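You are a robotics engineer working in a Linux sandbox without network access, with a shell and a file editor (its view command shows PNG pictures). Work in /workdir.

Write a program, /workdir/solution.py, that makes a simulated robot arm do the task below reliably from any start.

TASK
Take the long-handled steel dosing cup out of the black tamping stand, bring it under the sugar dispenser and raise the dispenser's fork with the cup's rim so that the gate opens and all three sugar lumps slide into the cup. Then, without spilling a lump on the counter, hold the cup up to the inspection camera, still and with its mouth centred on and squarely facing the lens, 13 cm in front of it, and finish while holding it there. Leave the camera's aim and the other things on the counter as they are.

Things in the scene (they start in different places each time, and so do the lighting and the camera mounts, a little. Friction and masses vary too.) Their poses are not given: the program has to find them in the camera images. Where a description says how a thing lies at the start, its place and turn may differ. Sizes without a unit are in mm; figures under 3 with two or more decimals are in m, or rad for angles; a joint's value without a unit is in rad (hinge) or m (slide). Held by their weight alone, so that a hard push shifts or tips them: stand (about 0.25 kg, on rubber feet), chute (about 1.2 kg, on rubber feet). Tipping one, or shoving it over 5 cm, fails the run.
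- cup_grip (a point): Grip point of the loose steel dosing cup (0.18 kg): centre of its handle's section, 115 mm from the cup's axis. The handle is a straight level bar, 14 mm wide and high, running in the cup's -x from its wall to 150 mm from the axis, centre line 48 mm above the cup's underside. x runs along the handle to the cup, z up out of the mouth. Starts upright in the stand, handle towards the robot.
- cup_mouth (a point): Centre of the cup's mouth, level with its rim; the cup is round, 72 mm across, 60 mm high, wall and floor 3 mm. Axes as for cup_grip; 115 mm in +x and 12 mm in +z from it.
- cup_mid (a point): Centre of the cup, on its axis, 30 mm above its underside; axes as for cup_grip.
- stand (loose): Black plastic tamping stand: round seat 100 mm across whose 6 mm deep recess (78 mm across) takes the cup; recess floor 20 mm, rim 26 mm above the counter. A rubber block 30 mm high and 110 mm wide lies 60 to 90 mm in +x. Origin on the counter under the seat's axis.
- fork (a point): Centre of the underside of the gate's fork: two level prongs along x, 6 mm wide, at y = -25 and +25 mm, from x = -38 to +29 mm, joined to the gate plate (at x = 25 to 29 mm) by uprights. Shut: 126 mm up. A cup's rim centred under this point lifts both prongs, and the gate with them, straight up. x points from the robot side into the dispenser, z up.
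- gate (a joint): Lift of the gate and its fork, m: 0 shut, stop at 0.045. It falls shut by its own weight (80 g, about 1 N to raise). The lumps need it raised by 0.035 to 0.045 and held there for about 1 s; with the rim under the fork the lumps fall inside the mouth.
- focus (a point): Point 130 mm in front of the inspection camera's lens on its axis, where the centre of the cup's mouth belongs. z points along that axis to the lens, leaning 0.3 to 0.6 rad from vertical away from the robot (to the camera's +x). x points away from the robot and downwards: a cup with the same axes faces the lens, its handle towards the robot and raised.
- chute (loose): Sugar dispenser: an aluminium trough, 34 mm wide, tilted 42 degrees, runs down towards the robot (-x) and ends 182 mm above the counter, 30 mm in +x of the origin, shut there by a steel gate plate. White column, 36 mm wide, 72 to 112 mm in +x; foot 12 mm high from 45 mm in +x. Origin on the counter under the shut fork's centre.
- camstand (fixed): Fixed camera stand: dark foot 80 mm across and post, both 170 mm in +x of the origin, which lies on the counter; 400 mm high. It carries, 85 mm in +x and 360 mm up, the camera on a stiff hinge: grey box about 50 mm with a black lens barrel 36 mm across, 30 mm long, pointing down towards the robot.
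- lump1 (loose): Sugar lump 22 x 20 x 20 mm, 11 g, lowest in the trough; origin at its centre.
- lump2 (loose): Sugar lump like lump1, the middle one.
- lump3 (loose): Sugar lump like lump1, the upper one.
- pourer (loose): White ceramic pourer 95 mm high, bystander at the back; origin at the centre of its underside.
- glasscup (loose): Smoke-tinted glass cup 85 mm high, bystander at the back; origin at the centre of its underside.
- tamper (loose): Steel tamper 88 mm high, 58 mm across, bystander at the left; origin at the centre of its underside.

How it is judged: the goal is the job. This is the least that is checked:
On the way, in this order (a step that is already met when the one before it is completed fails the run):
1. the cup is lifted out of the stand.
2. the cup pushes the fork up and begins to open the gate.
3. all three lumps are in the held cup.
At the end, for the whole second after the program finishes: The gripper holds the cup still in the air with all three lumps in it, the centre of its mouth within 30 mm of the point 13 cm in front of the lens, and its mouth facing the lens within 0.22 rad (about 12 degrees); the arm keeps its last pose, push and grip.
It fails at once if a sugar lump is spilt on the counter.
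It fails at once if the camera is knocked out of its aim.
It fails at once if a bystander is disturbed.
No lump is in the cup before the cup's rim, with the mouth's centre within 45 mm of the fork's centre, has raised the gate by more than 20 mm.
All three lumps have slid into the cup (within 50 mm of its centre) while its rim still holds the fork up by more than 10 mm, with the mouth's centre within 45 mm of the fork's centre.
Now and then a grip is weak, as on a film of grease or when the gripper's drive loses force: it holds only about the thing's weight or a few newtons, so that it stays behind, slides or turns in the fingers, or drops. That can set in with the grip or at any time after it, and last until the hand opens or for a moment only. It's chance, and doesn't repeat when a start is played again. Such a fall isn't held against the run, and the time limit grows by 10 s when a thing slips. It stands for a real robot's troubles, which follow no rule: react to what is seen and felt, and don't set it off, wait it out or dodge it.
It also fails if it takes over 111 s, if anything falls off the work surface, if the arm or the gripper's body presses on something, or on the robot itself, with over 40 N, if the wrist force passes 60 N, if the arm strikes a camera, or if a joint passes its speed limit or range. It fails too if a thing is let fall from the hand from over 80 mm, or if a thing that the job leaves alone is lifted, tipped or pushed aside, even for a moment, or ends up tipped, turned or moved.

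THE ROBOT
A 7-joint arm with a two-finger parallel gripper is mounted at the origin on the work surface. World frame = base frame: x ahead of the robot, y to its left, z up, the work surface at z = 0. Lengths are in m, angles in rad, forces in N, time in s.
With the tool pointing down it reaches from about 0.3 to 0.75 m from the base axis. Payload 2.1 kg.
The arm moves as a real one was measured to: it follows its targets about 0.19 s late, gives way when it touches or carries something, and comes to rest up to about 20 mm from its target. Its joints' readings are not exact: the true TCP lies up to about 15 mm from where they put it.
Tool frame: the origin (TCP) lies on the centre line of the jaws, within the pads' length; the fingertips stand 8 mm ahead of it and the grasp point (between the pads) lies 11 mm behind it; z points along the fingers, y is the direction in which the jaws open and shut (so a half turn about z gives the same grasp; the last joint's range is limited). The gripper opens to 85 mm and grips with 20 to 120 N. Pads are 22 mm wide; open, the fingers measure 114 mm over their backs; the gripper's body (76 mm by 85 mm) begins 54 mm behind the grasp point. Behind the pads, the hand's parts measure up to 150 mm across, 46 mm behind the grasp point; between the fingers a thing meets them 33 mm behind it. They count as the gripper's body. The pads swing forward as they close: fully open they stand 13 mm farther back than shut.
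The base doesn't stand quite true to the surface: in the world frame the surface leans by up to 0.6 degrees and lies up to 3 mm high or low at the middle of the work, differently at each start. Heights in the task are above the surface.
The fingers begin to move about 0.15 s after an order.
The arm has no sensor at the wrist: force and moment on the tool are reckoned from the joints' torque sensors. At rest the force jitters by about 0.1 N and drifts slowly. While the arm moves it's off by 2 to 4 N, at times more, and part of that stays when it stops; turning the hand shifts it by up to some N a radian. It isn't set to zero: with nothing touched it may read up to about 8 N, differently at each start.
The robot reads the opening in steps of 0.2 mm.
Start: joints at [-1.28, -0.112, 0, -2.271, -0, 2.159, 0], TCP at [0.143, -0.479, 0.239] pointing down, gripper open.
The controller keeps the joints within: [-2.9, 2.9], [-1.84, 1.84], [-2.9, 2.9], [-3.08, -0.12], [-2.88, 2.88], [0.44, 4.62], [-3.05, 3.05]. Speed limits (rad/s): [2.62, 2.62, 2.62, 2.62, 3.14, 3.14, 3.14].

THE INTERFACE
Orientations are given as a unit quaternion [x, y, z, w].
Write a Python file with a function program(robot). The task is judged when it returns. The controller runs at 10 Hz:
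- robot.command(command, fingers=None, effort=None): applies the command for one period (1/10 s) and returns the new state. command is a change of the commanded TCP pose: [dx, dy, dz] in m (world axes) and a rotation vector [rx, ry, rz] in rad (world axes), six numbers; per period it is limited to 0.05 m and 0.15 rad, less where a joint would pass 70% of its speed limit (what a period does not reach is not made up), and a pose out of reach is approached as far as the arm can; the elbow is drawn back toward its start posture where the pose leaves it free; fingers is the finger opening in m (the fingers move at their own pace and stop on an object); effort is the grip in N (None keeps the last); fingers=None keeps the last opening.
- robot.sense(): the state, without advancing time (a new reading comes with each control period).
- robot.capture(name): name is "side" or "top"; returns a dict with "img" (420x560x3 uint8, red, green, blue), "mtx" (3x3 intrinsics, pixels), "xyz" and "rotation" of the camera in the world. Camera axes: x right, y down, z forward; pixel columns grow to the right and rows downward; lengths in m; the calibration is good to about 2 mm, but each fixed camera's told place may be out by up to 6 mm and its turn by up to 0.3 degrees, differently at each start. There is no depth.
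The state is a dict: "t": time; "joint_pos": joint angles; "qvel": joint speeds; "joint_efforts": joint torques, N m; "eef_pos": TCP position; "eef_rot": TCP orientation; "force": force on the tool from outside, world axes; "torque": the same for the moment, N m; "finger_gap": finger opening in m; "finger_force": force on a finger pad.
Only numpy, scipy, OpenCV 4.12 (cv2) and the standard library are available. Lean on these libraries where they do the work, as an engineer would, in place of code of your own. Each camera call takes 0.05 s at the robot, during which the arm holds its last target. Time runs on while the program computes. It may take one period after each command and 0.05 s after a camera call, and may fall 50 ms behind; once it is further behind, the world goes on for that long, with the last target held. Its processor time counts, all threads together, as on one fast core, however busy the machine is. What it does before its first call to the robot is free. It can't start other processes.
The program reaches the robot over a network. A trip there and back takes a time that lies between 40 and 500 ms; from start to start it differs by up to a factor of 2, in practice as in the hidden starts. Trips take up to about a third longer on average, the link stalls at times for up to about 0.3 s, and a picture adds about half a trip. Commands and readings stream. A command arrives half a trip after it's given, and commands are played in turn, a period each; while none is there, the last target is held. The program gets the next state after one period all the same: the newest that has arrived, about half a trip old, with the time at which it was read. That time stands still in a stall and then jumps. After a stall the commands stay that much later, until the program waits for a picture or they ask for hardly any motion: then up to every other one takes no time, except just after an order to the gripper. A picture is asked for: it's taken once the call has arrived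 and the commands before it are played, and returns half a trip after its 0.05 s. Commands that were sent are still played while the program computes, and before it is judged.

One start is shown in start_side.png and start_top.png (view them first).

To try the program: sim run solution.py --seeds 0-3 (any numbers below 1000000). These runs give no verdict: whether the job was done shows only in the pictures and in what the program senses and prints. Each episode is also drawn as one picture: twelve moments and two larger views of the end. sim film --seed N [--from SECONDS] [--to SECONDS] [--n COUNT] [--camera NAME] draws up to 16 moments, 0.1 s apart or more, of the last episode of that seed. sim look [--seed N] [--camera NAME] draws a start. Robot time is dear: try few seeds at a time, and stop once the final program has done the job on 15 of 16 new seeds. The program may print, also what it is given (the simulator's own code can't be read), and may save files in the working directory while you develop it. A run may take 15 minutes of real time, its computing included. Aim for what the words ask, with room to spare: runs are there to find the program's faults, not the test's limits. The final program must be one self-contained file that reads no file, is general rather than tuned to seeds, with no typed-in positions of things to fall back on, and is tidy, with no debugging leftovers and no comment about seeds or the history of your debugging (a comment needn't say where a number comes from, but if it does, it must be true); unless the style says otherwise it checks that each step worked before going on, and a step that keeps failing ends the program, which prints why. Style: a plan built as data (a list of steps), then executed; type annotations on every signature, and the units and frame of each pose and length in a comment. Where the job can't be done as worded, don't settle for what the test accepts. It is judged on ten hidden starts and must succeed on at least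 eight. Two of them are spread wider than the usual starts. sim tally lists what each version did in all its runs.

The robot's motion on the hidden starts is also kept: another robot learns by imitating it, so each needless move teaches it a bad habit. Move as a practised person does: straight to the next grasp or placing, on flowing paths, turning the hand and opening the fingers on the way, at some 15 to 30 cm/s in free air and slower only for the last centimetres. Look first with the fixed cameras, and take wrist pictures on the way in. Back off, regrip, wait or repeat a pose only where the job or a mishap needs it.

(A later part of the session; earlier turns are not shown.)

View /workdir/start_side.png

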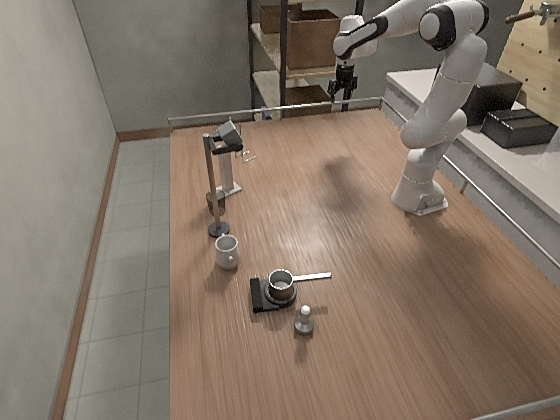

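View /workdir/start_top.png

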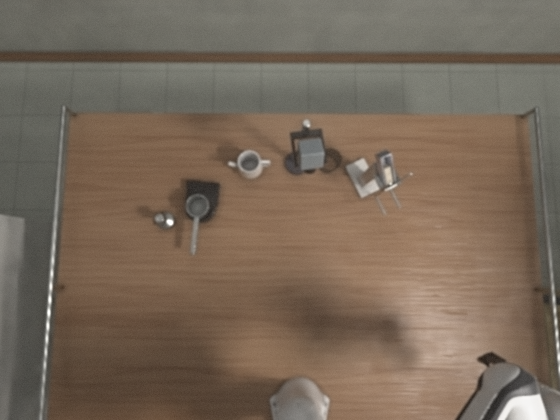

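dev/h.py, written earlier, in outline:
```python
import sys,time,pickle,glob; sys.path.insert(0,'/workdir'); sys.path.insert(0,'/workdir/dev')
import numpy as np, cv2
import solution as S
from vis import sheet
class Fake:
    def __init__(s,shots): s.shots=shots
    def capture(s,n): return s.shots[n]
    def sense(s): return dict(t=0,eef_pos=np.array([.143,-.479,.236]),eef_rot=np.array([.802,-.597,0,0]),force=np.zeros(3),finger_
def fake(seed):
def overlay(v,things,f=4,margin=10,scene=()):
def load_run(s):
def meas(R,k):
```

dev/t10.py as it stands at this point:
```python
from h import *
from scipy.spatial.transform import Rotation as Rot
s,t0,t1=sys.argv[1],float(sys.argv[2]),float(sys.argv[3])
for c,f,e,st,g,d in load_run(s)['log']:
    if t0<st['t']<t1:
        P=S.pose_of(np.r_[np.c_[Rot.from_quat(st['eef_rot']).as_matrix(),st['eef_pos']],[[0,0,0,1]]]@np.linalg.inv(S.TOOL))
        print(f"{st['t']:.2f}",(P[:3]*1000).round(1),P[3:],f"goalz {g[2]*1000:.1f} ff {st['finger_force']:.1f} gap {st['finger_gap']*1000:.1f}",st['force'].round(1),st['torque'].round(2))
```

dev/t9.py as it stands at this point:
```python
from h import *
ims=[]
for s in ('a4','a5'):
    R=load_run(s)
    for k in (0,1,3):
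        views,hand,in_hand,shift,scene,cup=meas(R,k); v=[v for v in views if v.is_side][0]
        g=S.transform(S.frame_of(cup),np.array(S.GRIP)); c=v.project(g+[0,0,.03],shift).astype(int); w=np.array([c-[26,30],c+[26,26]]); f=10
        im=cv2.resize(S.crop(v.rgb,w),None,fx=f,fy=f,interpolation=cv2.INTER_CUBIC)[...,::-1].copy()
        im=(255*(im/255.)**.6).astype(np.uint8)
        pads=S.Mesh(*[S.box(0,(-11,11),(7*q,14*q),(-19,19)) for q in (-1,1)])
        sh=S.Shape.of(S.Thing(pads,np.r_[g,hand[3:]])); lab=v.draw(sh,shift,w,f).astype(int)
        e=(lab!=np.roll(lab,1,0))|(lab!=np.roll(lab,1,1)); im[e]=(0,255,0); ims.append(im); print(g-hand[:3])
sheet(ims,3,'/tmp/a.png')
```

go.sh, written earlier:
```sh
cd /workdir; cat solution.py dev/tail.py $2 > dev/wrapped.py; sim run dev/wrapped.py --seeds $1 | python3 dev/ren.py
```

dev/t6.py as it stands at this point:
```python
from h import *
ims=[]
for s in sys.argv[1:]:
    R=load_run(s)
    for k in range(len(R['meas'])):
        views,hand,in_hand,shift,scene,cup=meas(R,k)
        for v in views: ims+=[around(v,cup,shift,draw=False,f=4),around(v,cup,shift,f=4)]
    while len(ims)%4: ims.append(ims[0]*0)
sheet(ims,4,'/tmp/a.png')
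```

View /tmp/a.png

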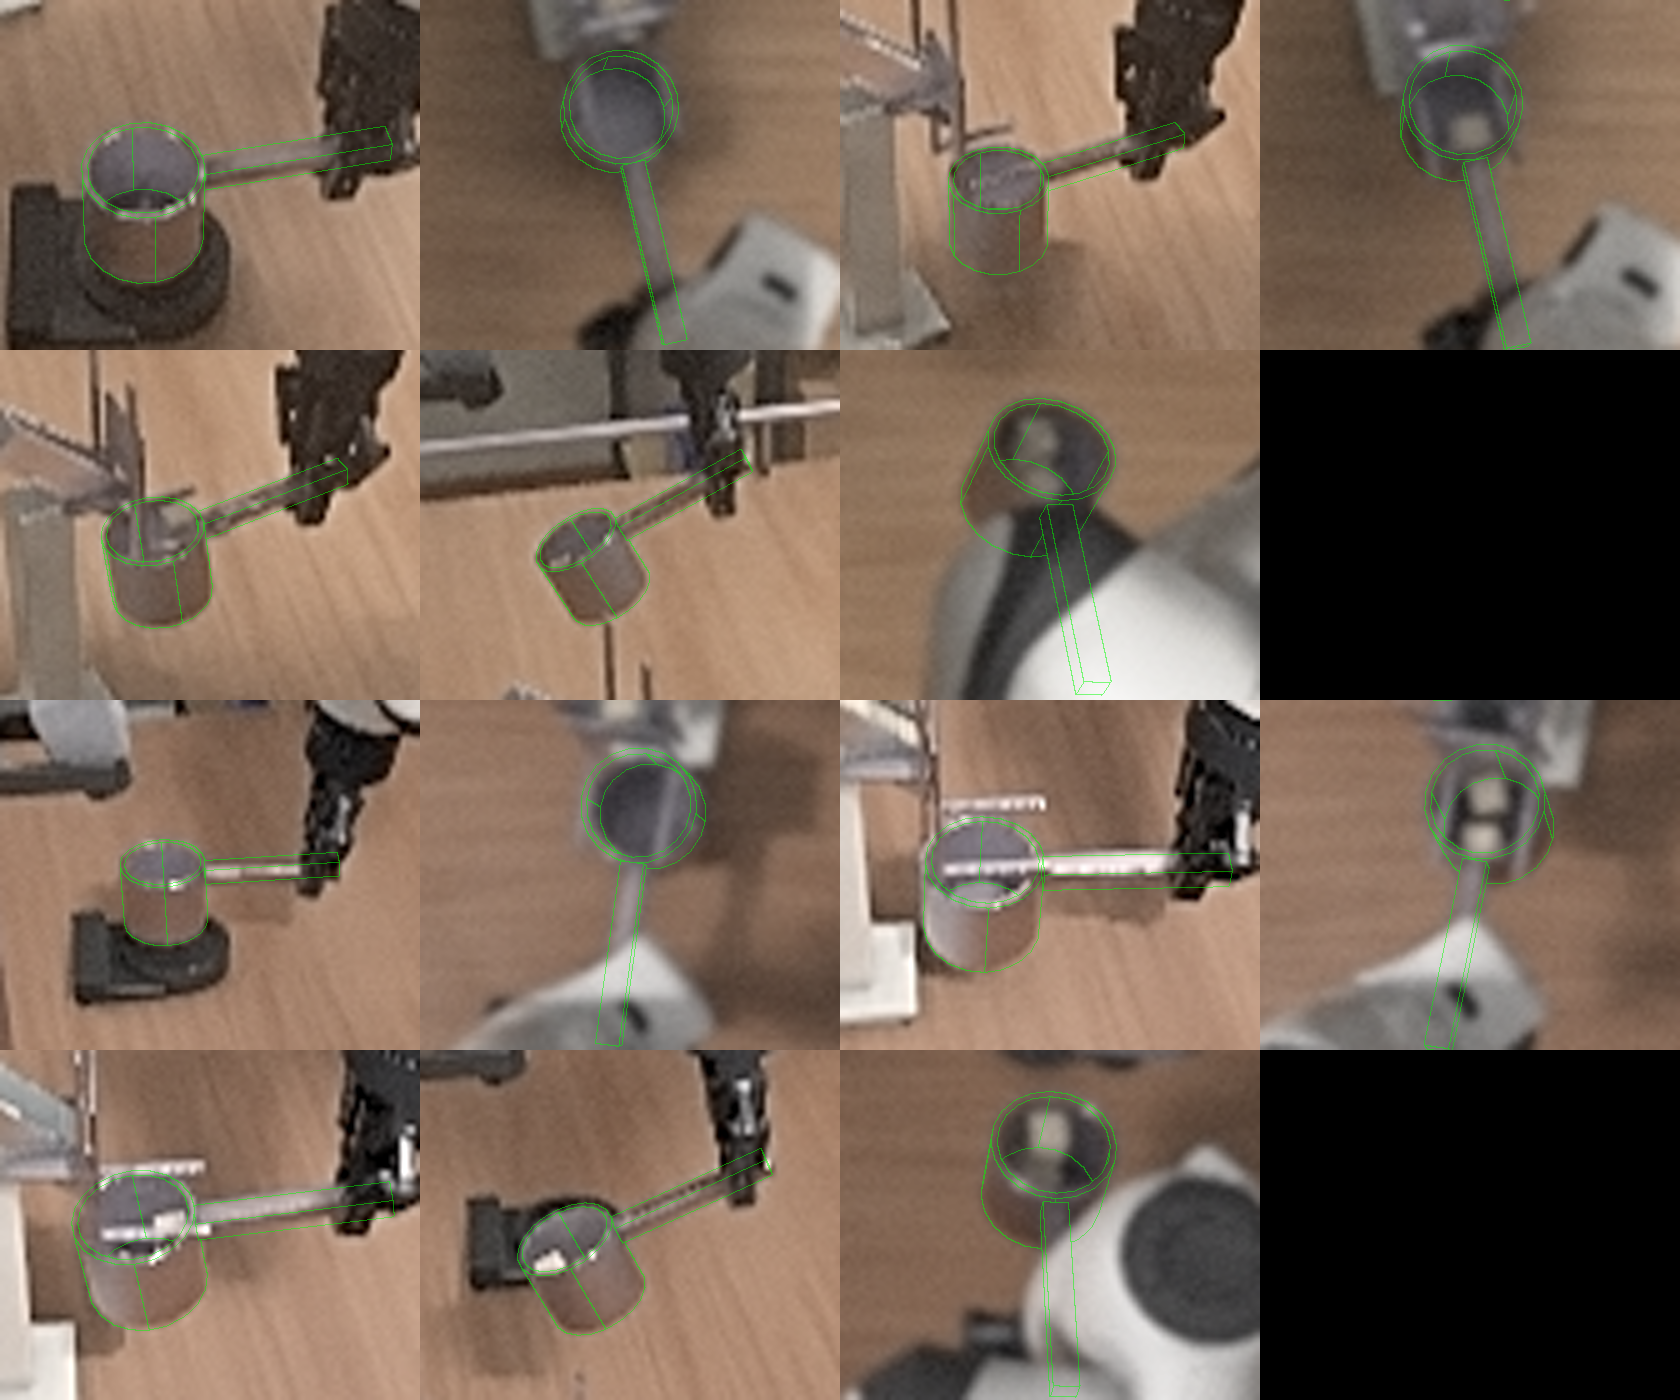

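```bash
cd /workdir; cat >> dev/h.py <<'E'
def de(t): return None if t is None else S.Thing(getattr(S,t[0]),*t[1:])
def meas(R,k):
    n,nv,g,spread,scene,hand,out=R['meas'][k]
    return [S.View(Fake({nm:c}),nm) for nm,c,_,_ in R['shots'][n-nv:n]],[de(t) for t in g],spread,[de(t) for t in scene],de(hand),de(out)
E
cat > dev/t6.py <<'E'
from h import *
ims=[]
for s in sys.argv[1:]:
    R=load_run(s)
    for k in range(len(R['meas'])):
        views,g,spread,scene,hand,cup=meas(R,k)
        for v in views:
            im=around(v,(cup or g[0]).pose,g[0].shift,f=3,w=80,h=70,draw=cup is not None); cv2.putText(im,f'{s}:{k}',(3,14),0,.5,(0,255,255)); ims.append(im)
    while len(ims)%7: ims.append(ims[0]*0)
sheet(ims,7,'/tmp/a.png')
E
bash dev/go.sh 4-7; python3 dev/t6.py 4 5 6 7
```

View /tmp/a.png

```text
seed 4: ran (24.88 s, 2.27 s of it while the program computed)
  peaks (forces smoothed over 0.04 s; joint_speed as a share of its limit): {'wrist_N': 4.68, 'joint_speed': 0.61}
  printed:
    cup [ 0.615   0.2666 -0.0202] cam [ 0.6071 -0.3276 -0.0205] 0.438 chute [ 0.6004 -0.0277  0.2436] [[149.0, 22.0], [213.0, 30.0], [218.0, 30.0], [152.0, 9.0]]
    1.0 find the things done
      grasp [-0.0002 -0.0009 -0.0008  0.0021 -0.003  -0.0079] lean 0.3 0.012275999999999999
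    7.9 grasp the handle done
      scores [[0.5, 0.48, 0.37, 0.33, 0.32, 0.28, 0.19, 0.09, 0.1, 0.13]] [[-1.0, 1.0]]
      delta [0.0045 0.0035 0.0004 0.0108 0.     0.    ] cup [ 0.6266  0.2771  0.1172 -0.004  -0.0117  0.0219]
    9.4 lift the cup done
      scores [[0.43, 0.35, 0.28, 0.19, 0.17, 0.12, 0.12, 0.16, 0.16, 0.14], [0.49, 0.46, 0.42, 0.34, 0.28, 0.25, 0.16, 0.09, 0.08, 0.07]] [[2.0, -1.0], [-1.0, 1.0]]
      delta [-0.005   0.0019 -0.0021 -0.0057  0.0303  0.    ] cup [ 0.5864 -0.0316  0.1101  0.2301  0.0313 -0.023 ]
    12.6 bring the cup under the fork done
      fill err [ 0.0053  0.0008 -0.006   0.0047  0.0011  0.0029] trough [[75.0, 3.0], [90.0, 3.0], [160.0, 4.0], [142.0, 7.0]] 128.73430252075195
      scores [[0.46, 0.5, 0.37, 0.26, 0.28, 0.28, 0.26, 0.21, 0.13, 0.18], [0.43, 0.4, 0.31, 0.29, 0.25, 0.13, 0.08, 0.05, 0.01, 0.03]] [[0.0, 1.0], [0.0, 0.0]]
      delta [ 0.0025 -0.0011 -0.0056 -0.021   0.042   0.    ] cup [ 0.6081 -0.0275  0.1553  0.2147  0.0431  0.0028]
    Could not raise the fork, because the gate is not up far enough; trying again.
      fill err [-0.0029  0.0006  0.0006 -0.0083  0.0184  0.012 ] trough [[111.0, 2.0], [97.0, 4.0], [142.0, 4.0], [145.0, 7.0]] 128.74418020248413
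      scores [[0.45, 0.41, 0.35, 0.26, 0.28, 0.24, 0.18, 0.14, 0.09, 0.1], [0.49, 0.49, 0.42, 0.36, 0.25, 0.2, 0.15, 0.08, 0.03, 0.04]] [[0.0, 0.0], [1.0, 0.0]]
      delta [-0.0012 -0.001   0.0016  0.0178 -0.0041  0.    ] cup [ 0.5966 -0.0285  0.1674  0.2286  0.0145  0.011 ]
    18.6 raise the fork done
    21.1 bring the cup to the camera done
      scores [[0.26, 0.32, 0.29, 0.23, 0.24, 0.16, 0.05, 0.12, 0.16, 0.14], [0.54, 0.47, 0.32, 0.19, 0.15, 0.15, 0.13, 0.13, 0.13, 0.11]] [[-3.0, -1.0], [-1.0, 2.0]]
      delta [ 0.0035  0.0089 -0.0043  0.0093  0.0392  0.    ] cup [ 0.6294 -0.3192  0.2124 -0.008   0.471  -0.001 ]
      final [ 0.0047  0.0087 -0.0036  0.0124  0.0332 -0.001 ]
    23.3 face the lens done
    The cup is filled and held up to the camera.
seed 5: ran (23.19 s, 2.31 s of it while the program computed)
  peaks (forces smoothed over 0.04 s; joint_speed as a share of its limit): {'wrist_N': 3.17, 'joint_speed': 0.58}
  printed:
    cup [ 0.5715 -0.3301 -0.1522] cam [ 0.5741 -0.0726 -0.1068] 0.259 chute [ 0.6253  0.2467 -0.1387] [[169.0, 21.0], [160.0, 24.0], [188.0, 26.0], [101.0, 4.0]]
    0.8 find the things done
      grasp [-0.0023  0.0005  0.0007 -0.0059  0.0041  0.0059] lean 0.3 0.011484
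    6.0 grasp the handle done
      scores [[0.49, 0.42, 0.35, 0.26, 0.23, 0.18, 0.22, 0.13, 0.05, 0.07]] [[-1.0, 1.0]]
      delta [ 0.0052 -0.0014 -0.0051  0.037   0.0598  0.    ] cup [ 0.5833 -0.3346  0.1096 -0.1048  0.0428 -0.0132]
    7.4 lift the cup done
      scores [[0.52, 0.36, 0.27, 0.19, 0.17, 0.15, 0.12, 0.09, 0.07, 0.07], [0.54, 0.49, 0.45, 0.4, 0.31, 0.28, 0.17, 0.13, 0.16, 0.02]] [[-1.0, -2.0], [1.0, -2.0]]
      delta [-0.0009 -0.0053  0.0058 -0.0517 -0.0972  0.    ] cup [ 0.6181  0.2447  0.1153 -0.1704 -0.0895  0.0099]
    11.3 bring the cup under the fork done
      fill err [ 0.0049  0.0023 -0.004  -0.0014 -0.005  -0.0033] trough [[108.0, 10.0], [76.0, 5.0], [85.0, -2.0], [104.0, 1.0]] 120.32458305358887
      scores [[0.5, 0.47, 0.33, 0.25, 0.18, 0.15, 0.14, 0.1, 0.06, 0.06], [0.39, 0.39, 0.31, 0.26, 0.21, 0.16, 0.07, 0.05, 0.12, 0.1]] [[0.0, 2.0], [0.0, 1.0]]
      delta [ 0.0039  0.0006 -0.0107 -0.001   0.0625  0.    ] cup [ 0.6341  0.2494  0.1529 -0.1736  0.0575 -0.0032]
    Could not raise the fork, because the gate is not up far enough; trying again.
      fill err [-0.0016 -0.0024 -0.0001  0.0043  0.0106 -0.0104] trough [[77.0, 0.0], [59.0, -2.0], [81.0, -4.0], [108.0, 1.0]] 120.45743465423584
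      scores [[0.56, 0.46, 0.36, 0.3, 0.2, 0.18, 0.16, 0.11, 0.08, 0.06], [0.49, 0.45, 0.39, 0.33, 0.29, 0.22, 0.21, 0.07, 0.05, 0.09]] [[1.0, 0.0], [-1.0, 2.0]]
      delta [-0.0013  0.0009 -0.0016  0.0127  0.0328  0.    ] cup [ 0.6225  0.2453  0.1642 -0.16    0.0433 -0.01  ]
    17.0 raise the fork done
    19.7 bring the cup to the camera done
      scores [[0.52, 0.5, 0.45, 0.42, 0.13, 0.07, 0.1, 0.21, 0.24, 0.26], [0.49, 0.38, 0.29, 0.17, 0.14, 0.15, 0.12, 0.08, 0.08, 0.09]] [[-3.0, 1.0], [1.0, 0.0]]
      delta [-0.0017  0.0091  0.0031  0.0387 -0.0356  0.    ] cup [ 0.617  -0.069   0.2102 -0.0719  0.218  -0.0006]
      final [-0.0011  0.0083  0.0039  0.0349 -0.0408 -0.0006]
    21.6 face the lens done
    The cup is filled and held up to the camera.
seed 6: ran (32.39 s, 3.84 s of it while the program computed)
  peaks (forces smoothed over 0.04 s; joint_speed as a share of its limit): {'wrist_N': 3.95, 'joint_speed': 0.65}
  printed:
    cup [ 0.5632 -0.2575 -0.1749] cam [0.5878 0.0735 0.1409] 0.518 chute [ 0.6019  0.2697 -0.0522] [[165.0, 25.0], [219.0, 29.0], [219.0, 28.0], [162.0, 5.0]]
    0.9 find the things done
      grasp [-0.003  -0.0003  0.0007 -0.0055  0.0075  0.0052] lean 0.3 0.012672
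    6.4 grasp the handle done
      scores [[0.39, 0.4, 0.38, 0.28, 0.29, 0.23, 0.24, 0.19, 0.07, 0.1]] [[2.0, 6.0]]
      delta [-0.0024  0.0308 -0.0158  0.0313  0.0203  0.    ] cup [ 0.5693 -0.2291  0.1038 -0.1315 -0.0053 -0.0103]
    7.8 lift the cup done
    Could not bring the cup under the fork, because the cup has left the fingers; trying again.
    9.6 put the cup down done
      scores [[0.61, 0.61, 0.48, 0.39, 0.33], [0.62, 0.56, 0.26, 0.24, 0.18]] [[0.0, -1.0], [2.0, -3.0]]
      found 0.6801382 [ 0.5634 -0.2665  0.07   -0.2815  0.      0.    ] [ 0.5631 -0.2601  0.0727 -0.2227  0.0221  0.    ]
    11.9 find the cup again done
      grasp [-0.0054  0.0051  0.0035 -0.0108  0.0158  0.0018] lean 0.3 0.012672
    15.6 grasp the handle done
      scores [[0.52, 0.44, 0.3, 0.27, 0.26, 0.31, 0.23, 0.07, 0.03, 0.1]] [[-1.0, 0.0]]
      delta [ 0.0064 -0.0043 -0.0016 -0.0096  0.0144  0.    ] cup [ 0.5757 -0.2672  0.1026 -0.2354 -0.0011 -0.0061]
    17.0 lift the cup done
      scores [[0.52, 0.4, 0.22, 0.19, 0.19, 0.17, 0.14, 0.12, 0.12, 0.12], [0.43, 0.38, 0.34, 0.32, 0.31, 0.31, 0.23, 0.05, 0.06, 0.05]] [[1.0, -3.0], [0.0, 0.0]]
      delta [-0.0036 -0.0043  0.0091 -0.0364  0.0029  0.    ] cup [ 0.5911  0.2672  0.1182 -0.0641  0.0111  0.0141]
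    20.7 bring the cup under the fork done
      fill err [ 0.0054  0.003  -0.0048 -0.0067 -0.0021 -0.0019] trough [[115.0, 13.0], [89.0, 7.0], [154.0, 2.0], [164.0, 4.0]] 121.05551719665527
      scores [[0.53, 0.47, 0.29, 0.2, 0.13, 0.12, 0.14, 0.13, 0.15, 0.17], [0.34, 0.33, 0.29, 0.26, 0.27, 0.19, 0.1, 0.06, 0.06, 0.05]] [[-1.0, 2.0], [0.0, 0.0]]
      delta [ 0.0035  0.0035 -0.0085  0.0195  0.0589  0.    ] cup [ 0.6107  0.2754  0.1539 -0.0518  0.0567 -0.0017]
    Could not raise the fork, because the gate is not up far enough; trying again.
      fill err [-0.0017 -0.0019 -0.0002  0.0042  0.0108 -0.0095] trough [[122.0, 3.0], [96.0, 2.0], [142.0, 1.0], [167.0, 4.0]] 121.73295736312866
      scores [[0.46, 0.34, 0.26, 0.18, 0.13, 0.16, 0.15, 0.15, 0.16, 0.12], [0.4, 0.38, 0.34, 0.3, 0.24, 0.17, 0.1, 0.07, 0.05, 0.04]] [[0.0, 0.0], [0.0, 1.0]]
      delta [-0.0006 -0.0007 -0.0025  0.0126  0.021   0.    ] cup [ 0.5997  0.2673  0.1631 -0.0383  0.0316 -0.0092]
    26.3 raise the fork done
    28.8 bring the cup to the camera done
      scores [[0.17, 0.11, 0.12, 0.06, 0.07, 0.04, 0.1, 0.09, 0.08, 0.13], [0.46, 0.37, 0.26, 0.15, 0.14, 0.16, 0.12, 0.14, 0.15, 0.11]] [[-1.0, 6.0], [-1.0, 3.0]]
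      delta [ 0.0042  0.0078 -0.0038 -0.0269 -0.0126  0.    ] cup [ 0.5992  0.0817  0.2191  0.1098  0.5003 -0.0001]
      final [ 0.0053  0.0074 -0.0028 -0.0312 -0.0182 -0.0001]
    30.8 face the lens done
    The cup is filled and held up to the camera.
seed 7: ran (21.32 s, 2.65 s of it while the program computed)
  peaks (forces smoothed over 0.04 s; joint_speed as a share of its limit): {'wrist_N': 3.87, 'joint_speed': 0.37}
  printed:
    cup [ 0.5376 -0.292   0.0648] cam [ 0.5205  0.3287 -0.0776] 0.439 chute [ 0.4871  0.0048 -0.0505] [[115.0, 15.0], [121.0, 18.0], [117.0, 18.0], [122.0, 2.0]]
    0.6 find the things done
      grasp [-0.0018  0.0021  0.0009 -0.0062  0.0022  0.008 ] lean 0.21 0.012473999999999999
    6.2 grasp the handle done
      scores [[0.43, 0.43, 0.38, 0.28, 0.17, 0.16, 0.15, 0.14, 0.14, 0.12]] [[0.0, 2.0]]
      delta [ 0.005   0.0042 -0.0047 -0.0071  0.025   0.    ] cup [ 0.5478 -0.2912  0.1082  0.0632  0.0114 -0.0106]
    7.5 lift the cup done
      scores [[0.41, 0.31, 0.26, 0.26, 0.22, 0.17, 0.15, 0.15, 0.11, 0.08], [0.47, 0.43, 0.36, 0.32, 0.25, 0.22, 0.17, 0.13, 0.05, 0.03]] [[1.0, -2.0], [2.0, 3.0]]
      delta [-0.0028 -0.0056  0.0071 -0.0013 -0.0488  0.    ] cup [ 0.4803  0.0052  0.1141 -0.0325 -0.0172  0.0134]
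    10.1 bring the cup under the fork done
      fill err [-0.0015 -0.0015 -0.0037 -0.0013 -0.0061 -0.0052] trough [[61.0, 1.0], [72.0, -1.0], [88.0, -2.0], [119.0, 2.0]] 121.14288568496704
      scores [[0.35, 0.44, 0.31, 0.21, 0.16, 0.18, 0.17, 0.14, 0.14, 0.11], [0.46, 0.46, 0.43, 0.36, 0.29, 0.29, 0.21, 0.12, 0.0, 0.01]] [[1.0, 0.0], [0.0, 2.0]]
      delta [-0.0041  0.0001 -0.0141  0.0053  0.1376  0.    ] cup [ 0.4815  0.0033  0.1498 -0.0295  0.1315 -0.0051]
    Could not raise the fork, because the gate is not up far enough; trying again.
      fill err [-0.0012  0.0012  0.0002 -0.0095  0.0338  0.0018] trough [[57.0, 2.0], [66.0, -1.0], [85.0, -3.0], [121.0, 1.0]] 121.27936363220215
      scores [[0.33, 0.29, 0.21, 0.14, 0.11, 0.13, 0.14, 0.14, 0.15, 0.16], [0.48, 0.44, 0.42, 0.35, 0.3, 0.26, 0.17, 0.16, 0.03, 0.05]] [[0.0, 0.0], [0.0, 0.0]]
      delta [-0.0002 -0.0005 -0.0002 -0.0055 -0.0128  0.    ] cup [ 0.4858  0.0046  0.1636 -0.0439  0.021   0.0017]
    15.3 raise the fork done
    18.1 bring the cup to the camera done
      scores [[0.23, 0.3, 0.2, 0.17, 0.12, 0.06, 0.07, 0.09, 0.12, 0.16], [0.67, 0.53, 0.38, 0.24, 0.12, 0.14, 0.12, 0.15, 0.15, 0.1]] [[-1.0, 1.0], [0.0, 2.0]]
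      delta [ 0.0013  0.0044 -0.0011  0.0308 -0.0243  0.    ] cup [ 0.5417  0.3305  0.2168 -0.0487  0.3993 -0.0019]
      final [ 0.0039  0.0032  0.0007  0.0289 -0.0402 -0.0019]
    19.8 face the lens done
    The cup is filled and held up to the camera.
seed 4 drawn, picture: /workdir/pics/film_35_4.png
seed 5 drawn, picture: /workdir/pics/film_35_5.png
seed 6 drawn, picture: /workdir/pics/film_35_6.png
seed 7 drawn, picture: /workdir/pics/film_35_7.png
4 run
```

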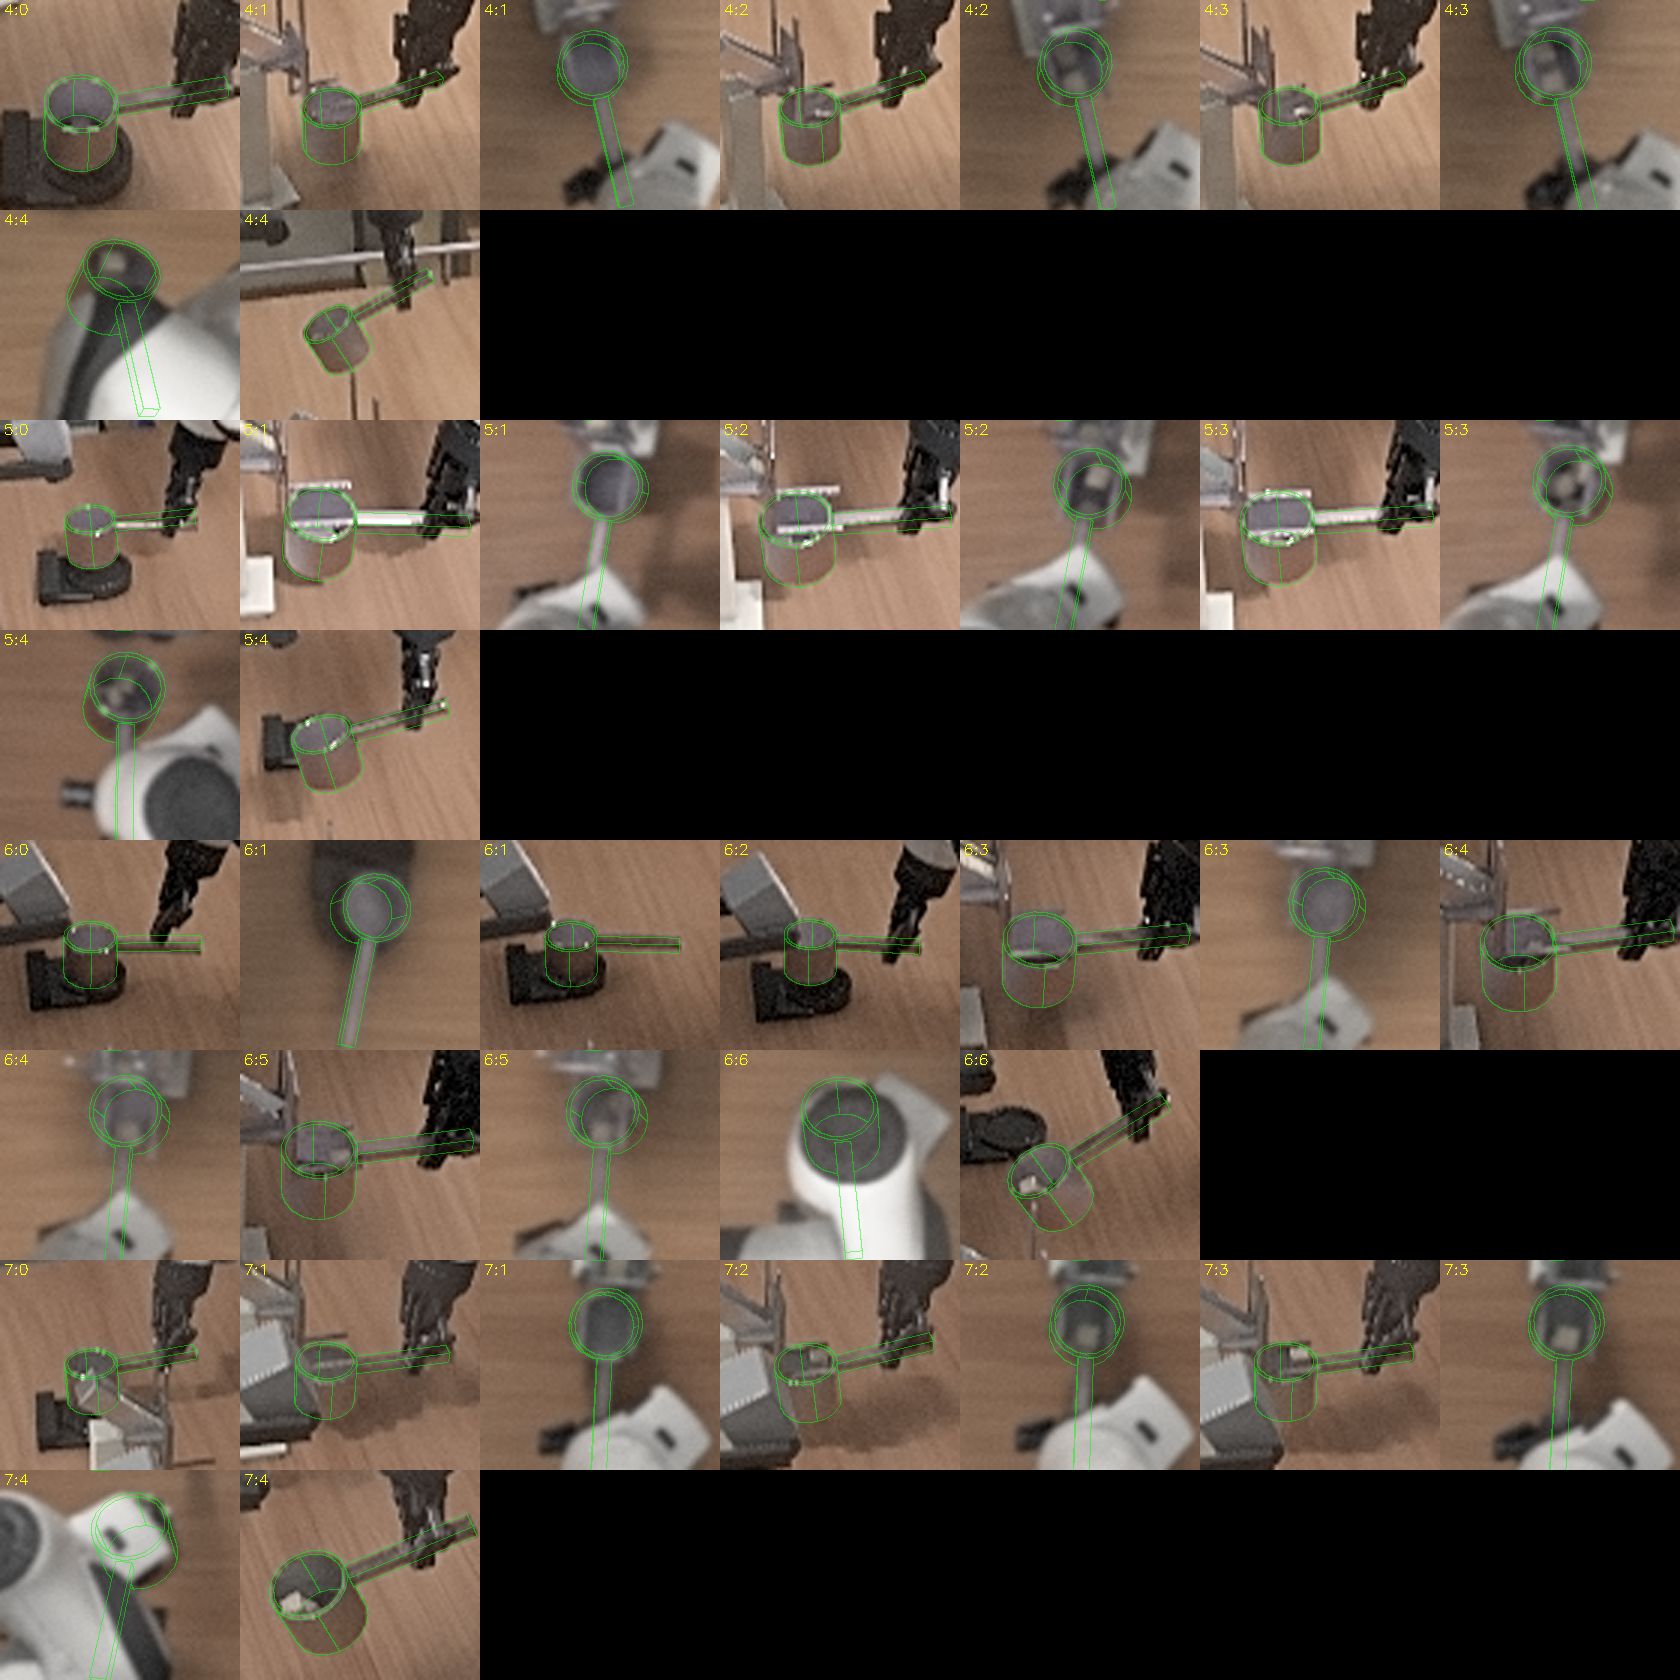

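```bash
cd /workdir; python3 dev/t10.py 6 5.6 9.0; sim tally | tail -3; cat > dev/t9.py <<'E'
from h import *
ims=[]
for a in sys.argv[1:]:
    s,k=a.split(':'); R=load_run(s)
    views,g,spread,scene,hand,cup=meas(R,int(k)); v=[v for v in views if v.is_side][0]; shift=cup.shift
    g=S.transform(S.frame_of(cup.pose),np.array(S.HOLD)); c=v.project(g+[0,0,.02],shift).astype(int); w=np.array([c-[19,20],c+[21,18]]); f=10
    im=cv2.resize(S.crop(v.rgb,w),None,fx=f,fy=f,interpolation=cv2.INTER_CUBIC)[...,::-1].copy()
    im=(255*(im/255.)**.6).astype(np.uint8)
    H=S.frame_of(np.r_[g,hand.pose[3:]])
    for z,col in ((-.019+S.SHALLOW,(0,255,0)),(-.029+S.SHALLOW,(0,0,255)),(-.009+S.SHALLOW,(255,0,0))):
        p=(v.project(S.transform(H,np.array([[-.011,.014,z],[.011,.014,z]])),shift)-w[0]+.5)*f; cv2.line(im,*p.astype(int).tolist(),col,1)
    cv2.putText(im,a,(3,14),0,.5,(0,255,255)); ims.append(im)
sheet(ims,4,'/tmp/a.png')
E
python3 dev/t9.py 4:3 5:3 6:5 7:3 4:4 5:4 6:6 7:4
```

View /tmp/a.png

```text
5.62 [ 457.2 -237.9   87.3] [-0.187 -0.287  0.006] goalz 73.9 ff 0.0 gap 60.0 [-4.   4.2  0.2] [ 0.81  1.12 -0.88]
5.72 [ 457.4 -238.4   81.7] [-0.186 -0.287  0.006] goalz 73.7 ff 0.0 gap 60.0 [-5.   4.9  0.5] [ 0.87  1.33 -1.03]
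5.83 [ 457.6 -238.7   77.4] [-0.186 -0.287  0.007] goalz 73.7 ff 0.0 gap 60.0 [-5.6  3.3  0.1] [ 0.64  1.41 -0.97]
5.92 [ 457.9 -238.9   74.7] [-0.186 -0.286  0.007] goalz 73.7 ff 0.0 gap 60.0 [-4.6  3.7  0.2] [ 0.7   1.22 -0.88]
6.03 [ 458.5 -239.2   73.5] [-0.185 -0.287  0.008] goalz 73.7 ff 0.0 gap 60.0 [-5.   5.1 -0.8] [ 1.07  1.22 -1.05]
6.12 [ 459.5 -239.7   73.5] [-0.184 -0.288  0.007] goalz 73.7 ff 0.0 gap 56.4 [-4.8  4.9  0.2] [ 0.91  1.28 -1.03]
6.22 [ 460.7 -240.2   74. ] [-0.182 -0.29   0.006] goalz 73.7 ff 0.0 gap 41.8 [-4.3  4.9 -0.2] [ 0.99  1.13 -0.97]
6.33 [ 461.6 -240.4   74.4] [-0.181 -0.292  0.005] goalz 73.7 ff 0.0 gap 26.7 [-4.6  5.2 -0. ] [ 1.    1.21 -1.03]
6.42 [ 462.  -240.4   74.4] [-0.18  -0.293  0.005] goalz 73.7 ff 85.2 gap 12.7 [-5.3  4.8  0.3] [ 0.83  1.13 -1.12]
6.53 [ 462.3 -240.5   74.6] [-0.18  -0.293  0.005] goalz 73.7 ff 116.9 gap 12.1 [-6.3  4.4  0.1] [ 0.86  1.43 -1.07]
6.62 [ 462.3 -240.5   74.7] [-0.18  -0.294  0.004] goalz 74.7 ff 117.0 gap 12.1 [-6.2  4.4  0.1] [ 0.89  1.4  -1.04]
6.72 [ 462.4 -240.6   74.7] [-0.18  -0.294  0.004] goalz 77.7 ff 14.9 gap 13.9 [-5.2  4.  -0.8] [ 0.82  1.29 -1.02]
6.83 [ 462.4 -240.5   74.6] [-0.18  -0.294  0.004] goalz 83.7 ff 7.1 gap 13.9 [-5.1  4.2 -1.1] [ 0.88  1.21 -1.01]
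6.92 [ 462.8 -240.7   74.9] [-0.179 -0.295  0.004] goalz 92.1 ff 6.7 gap 13.9 [-5.7  4.7 -0.8] [ 0.98  1.41 -1.  ]
7.03 [ 464.2 -241.2   75.9] [-0.179 -0.297  0.003] goalz 100.9 ff 5.6 gap 13.9 [-6.4  4.5 -0.1] [ 0.82  1.61 -1.15]
7.12 [ 465.7 -241.4   76.9] [-0.178 -0.3    0.002] goalz 108.1 ff 5.8 gap 13.9 [-6.5  3.7 -0.5] [ 0.7   1.63 -1.11]
7.22 [ 467.7 -241.7   79.1] [-0.176 -0.304  0.   ] goalz 112.3 ff 6.2 gap 13.9 [-5.8  3.8 -1. ] [ 0.73  1.53 -1.09]
7.33 [ 470.1 -242.6   83.8] [-0.173 -0.311 -0.004] goalz 114.1 ff 6.8 gap 13.9 [-5.4  4.6 -0.8] [ 0.86  1.44 -1.06]
8.03 [ 473.3 -243.7  111.6] [-0.159 -0.318 -0.011] goalz 114.5 ff 0.0 gap 0.0 [-4.9  4.8 -0.5] [ 1.    1.26 -1.02]
8.13 [ 473.3 -243.7  111.5] [-0.16  -0.318 -0.011] goalz 114.5 ff 0.0 gap 0.0 [-5.1  4.6 -0.4] [ 0.98  1.3  -1.03]
8.23 [ 473.3 -243.7  111.5] [-0.16  -0.318 -0.011] goalz 114.5 ff 0.0 gap 0.0 [-5.   4.6 -0.4] [ 0.97  1.27 -1.03]
8.33 [ 473.3 -243.7  111.5] [-0.16  -0.318 -0.011] goalz 114.5 ff 0.0 gap 0.0 [-5.1  4.6 -0.4] [ 1.    1.28 -1.04]
8.43 [ 473.2 -243.3  111.4] [-0.159 -0.317 -0.01 ] goalz 114.5 ff 0.0 gap 0.0 [-4.9  4.8 -0.2] [ 0.99  1.28 -1.04]
8.53 [ 472.6 -242.2  110.7] [-0.158 -0.313 -0.008] goalz 114.5 ff 0.0 gap 0.0 [-5.   4.4  0.1] [ 0.87  1.3  -1.  ]
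8.63 [ 471.9 -241.4  110.4] [-0.159 -0.308 -0.006] goalz 114.5 ff 0.0 gap 0.0 [-4.9  4.9  0. ] [ 0.97  1.3  -1.04]
8.73 [ 471.7 -241.3  110.8] [-0.159 -0.307 -0.006] goalz 114.5 ff 0.0 gap 0.0 [-4.9  4.9  0.4] [ 0.92  1.33 -1.05]
8.83 [ 471.6 -241.4  111. ] [-0.159 -0.307 -0.006] goalz 114.5 ff 0.0 gap 0.0 [-5.2  4.7  0.3] [ 0.91  1.35 -1.05]
8.93 [ 471.1 -241.3  111.1] [-0.16  -0.305 -0.005] goalz 114.5 ff 0.0 gap 0.0 [-4.9  4.3  0.1] [ 0.85  1.3  -1.01]
version 7, dev/wrapped.py: 1 runs, on seeds 4; peak wrist force 8 N, highest fall 0 mm, largest shift of a thing to be left alone 10 mm
version 8, dev/wrapped.py: 4 runs, on seeds 4-7; peak wrist force 5 N, highest fall 65 mm, largest shift of a thing to be left alone 5 mm
The program as it stands hasn't run.
```

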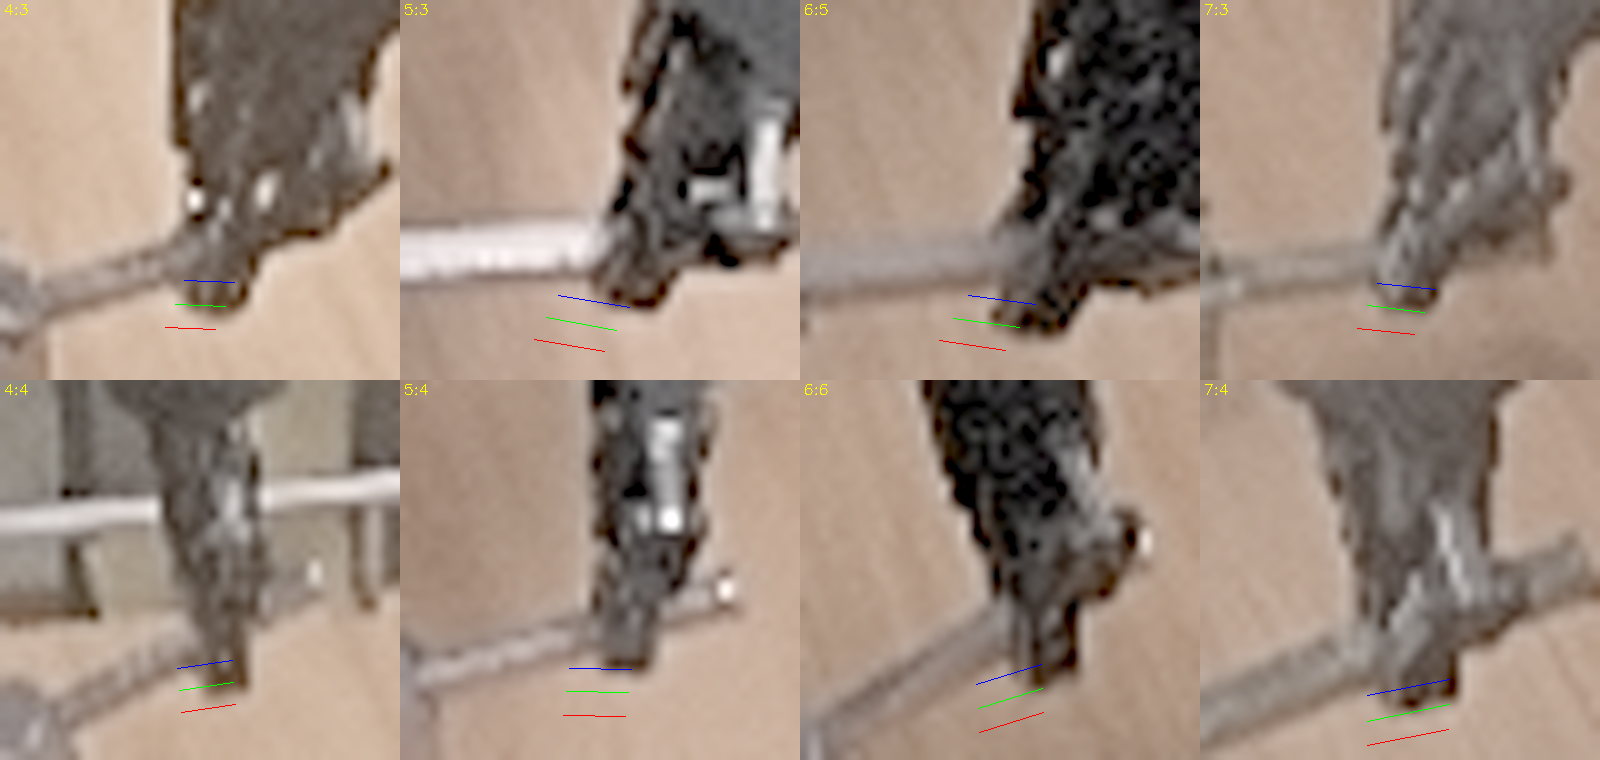

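```bash
cd /workdir; sim tally; python3 - <<'E'
import sys; sys.path.insert(0,'dev')
from h import *
for s in (4,5,6,7):
    R=load_run(s); prev=None
    for n,c,st,k in R['shots'][2:]:
        print(s,n,round(st['t'],2),(st['eef_pos']*1000).round(1), np.abs(st['qvel']).max().round(3))
E
cat > dev/prof.py <<'E'
from h import *
import cProfile,pstats
j=S.Job(fake(3)); cProfile.run('j.survey()','/tmp/p'); pstats.Stats('/tmp/p').sort_stats('cumtime').print_stats(28)
E
OMP_NUM_THREADS=1 python3 dev/prof.py | cut -c1-150
```

```text
version 1, dev/probe.py: 4 runs, on seeds 0-3; peak wrist force 0 N, highest fall 0 mm, largest shift of a thing to be left alone 0 mm
version 2, dev/probe.py: 20 runs, on seeds 4-23; peak wrist force 0 N, highest fall 0 mm, largest shift of a thing to be left alone 0 mm
version 3, dev/ident.py: 2 runs, on seeds 4-5; peak wrist force 1 N, highest fall 0 mm, largest shift of a thing to be left alone 0 mm
version 4, dev/wrapped.py: 2 runs, on seeds 4-5; peak wrist force 5 N, highest fall 58 mm, largest shift of a thing to be left alone 4 mm
version 5, dev/wrapped.py: 1 runs, on seeds 5; peak wrist force 3 N, highest fall 68 mm, largest shift of a thing to be left alone 4 mm
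version 6, dev/wrapped.py: 1 runs, on seeds 4; peak wrist force 2 N, highest fall 1 mm, largest shift of a thing to be left alone 0 mm
version 7, dev/wrapped.py: 1 runs, on seeds 4; peak wrist force 8 N, highest fall 0 mm, largest shift of a thing to be left alone 10 mm
version 8, dev/wrapped.py: 4 runs, on seeds 4-7; peak wrist force 5 N, highest fall 65 mm, largest shift of a thing to be left alone 5 mm
The program as it stands hasn't run.
4 side 9.39 [525.9 275.4  98.2] 0.034
4 side 11.97 [494.  -59.9  94.9] 0.01
4 top 12.56 [493.9 -59.9  94.5] 0.002
4 side 15.37 [513.8 -54.5 141.8] 0.015
4 top 15.96 [513.6 -54.6 142.2] 0.003
4 side 17.98 [503.5 -54.1 150.3] 0.012
4 top 18.57 [503.5 -54.1 150.3] 0.001
4 top 22.7 [ 530.7 -330.5  240.1] 0.015
4 side 23.29 [ 530.8 -330.5  240.2] 0.002
5 side 7.39 [ 482.7 -319.7   97. ] 0.015
5 side 10.86 [518.8 266.4  93.3] 0.084
5 top 11.34 [519.2 266.5  93.5] 0.002
5 side 14.14 [530.2 270.8 149.8] 0.036
5 top 14.62 [529.9 270.9 150.2] 0.002
5 side 16.52 [519.7 265.7 158.1] 0.026
5 top 17.02 [519.7 265.8 158.1] 0.002
5 top 21.16 [516.1 -62.6 222.7] 0.025
5 side 21.65 [516.2 -62.8 223. ] 0.002
6 side 7.85 [ 476.8 -244.4  101.1] 0.02
6 top 11.36 [ 340.3 -172.1  186.3] 0.103
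6 side 11.88 [ 338.  -171.4  184.9] 0.002
6 side 17.01 [ 475.2 -241.4   89.4] 0.009
6 side 20.21 [490.5 276.4  96.9] 0.05
6 top 20.73 [491.  276.3  96.8] 0.002
6 side 23.36 [507.5 281.5 139.7] 0.022
6 top 23.88 [507.4 281.5 139.7] 0.002
6 side 25.82 [497.7 273.6 146.7] 0.025
6 top 26.34 [497.7 273.7 146.7] 0.002
6 top 30.32 [497.3  63.3 255.5] 0.017
6 side 30.84 [497.5  63.2 255.6] 0.003
7 side 7.49 [ 446.2 -302.3   95.6] 0.032
7 side 9.75 [380.7   9.7  96.4] 0.006
7 top 10.12 [380.8   9.7  96.4] 0.001
7 side 12.69 [385.9   7.2 147.1] 0.038
7 top 13.07 [385.9   7.6 147.3] 0.002
7 side 14.94 [391.1  10.2 152. ] 0.024
7 top 15.31 [391.1  10.3 151.9] 0.001
7 top 19.43 [449.  334.3 244.1] 0.109
7 side 19.79 [449.  334.9 244.3] 0.002
cup [ 0.573 -0.092 -0.048] cam [0.571 0.196 0.004] 0.46 chute [ 0.638 -0.263 -0.139] [[121.0, 17.0], [126.0, 20.0], [127.0, 20.0], [80.0, 6.0]]
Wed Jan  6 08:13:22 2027    /tmp/p

         340366 function calls (340349 primitive calls) in 2.164 seconds

   Ordered by: cumulative time
   List reduced from 288 to 28 due to restriction <28>

   ncalls  tottime  percall  cumtime  percall filename:lineno(function)
        1    0.000    0.000    2.165    2.165 {built-in method builtins.exec}
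        1    0.001    0.001    2.165    2.165 <string>:1(<module>)
        1    0.000    0.000    2.164    2.164 /workdir/solution.py:766(survey)
        1    0.000    0.000    2.101    2.101 /workdir/solution.py:643(find_stations)
        3    0.000    0.000    1.742    0.581 /workdir/solution.py:337(search)
      480    0.005    0.000    1.739    0.004 /workdir/solution.py:341(attempt)
      480    0.052    0.000    1.629    0.003 /workdir/solution.py:300(match_looks)
        5    0.000    0.000    1.310    0.262 {built-in method builtins.sorted}
      327    0.001    0.000    1.310    0.004 /workdir/solution.py:349(<genexpr>)
      481    0.003    0.000    1.290    0.003 /workdir/solution.py:294(slide)
      481    1.284    0.003    1.284    0.003 {matchTemplate}
       12    0.000    0.000    0.431    0.036 {built-in method builtins.max}
      159    0.000    0.000    0.430    0.003 /workdir/solution.py:355(<genexpr>)
        7    0.003    0.000    0.348    0.050 /workdir/solution.py:420(refine)
       30    0.055    0.002    0.341    0.011 /workdir/solution.py:366(compare)
      780    0.060    0.000    0.254    0.000 /workdir/solution.py:268(draw)
      234    0.002    0.000    0.162    0.001 /workdir/solution.py:403(picture)
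     5340    0.100    0.000    0.100    0.000 {method 'reduce' of 'numpy.ufunc' objects}
    59122    0.090    0.000    0.090    0.000 {fillConvexPoly}
      770    0.011    0.000    0.080    0.000 /workdir/solution.py:201(of)
        1    0.004    0.004    0.057    0.057 /workdir/solution.py:565(obstacle_points)
     1772    0.053    0.000    0.053    0.000 /workdir/solution.py:254(project)
     1638    0.007    0.000    0.051    0.000 /workdir/solution.py:259(locate)
     2212    0.001    0.000    0.048    0.000 /workdir/solution.py:204(<genexpr>)
      511    0.003    0.000    0.048    0.000 /workdir/solution.py:284(crop)
      941    0.002    0.000    0.047    0.000 /workdir/solution.py:177(parts)
```

```bash
cd /workdir; cat > dev/t12.py <<'E'
from h import *
S.LOG=lambda *a:None
for s in sys.argv[1:]:
    R=load_run(s); j=S.Job(Fake({n:c for n,c,_,_ in R['shots'][:2]})); j.survey()
    sides=[S.View(Fake({n:c}),n) for n,c,_,_ in R['shots'] if n=='side']; tops=[S.View(Fake({n:c}),n) for n,c,_,_ in R['shots'] if n=='top']
    sp=(0.02,0.02,0,.2,0,0,0,0,0); B=(2,1.5,1.2,1,1,1)
    c0=S.refine(j.chute,[tops[0]],sp,B); c1=S.refine(j.chute,[tops[-1]],sp,B); s0=S.refine(j.stand,[tops[0]],sp,B,[j.cup]); s1=S.refine(j.stand,[tops[-1]],sp,B)
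    print(s,'chute',(c1.pose-c0.pose)[[0,1,3]]*1000,'stand',(s1.pose-s0.pose)[[0,1,3]]*1000)
E
OMP_NUM_THREADS=1 python3 dev/t12.py 4 5 6 7 a5; sim film --seed 7 --from 11.0 --to 12.5 --n 16
```

```text
4 chute [ 0.316 -0.454 -9.049] stand [  1.656   1.205 -20.367]
5 chute [-0.865 -0.217  1.715] stand [  4.069   3.441 -23.941]
6 chute [0.04  0.015 1.636] stand [ 4.675 -2.952 18.146]
7 chute [ 1.296  0.355 -2.742] stand [ 1.213  2.208 -3.754]
a5 chute [-0.977 -0.127  0.845] stand [  3.78    3.202 -20.821]
picture: /workdir/pics/part_1_7.png
```

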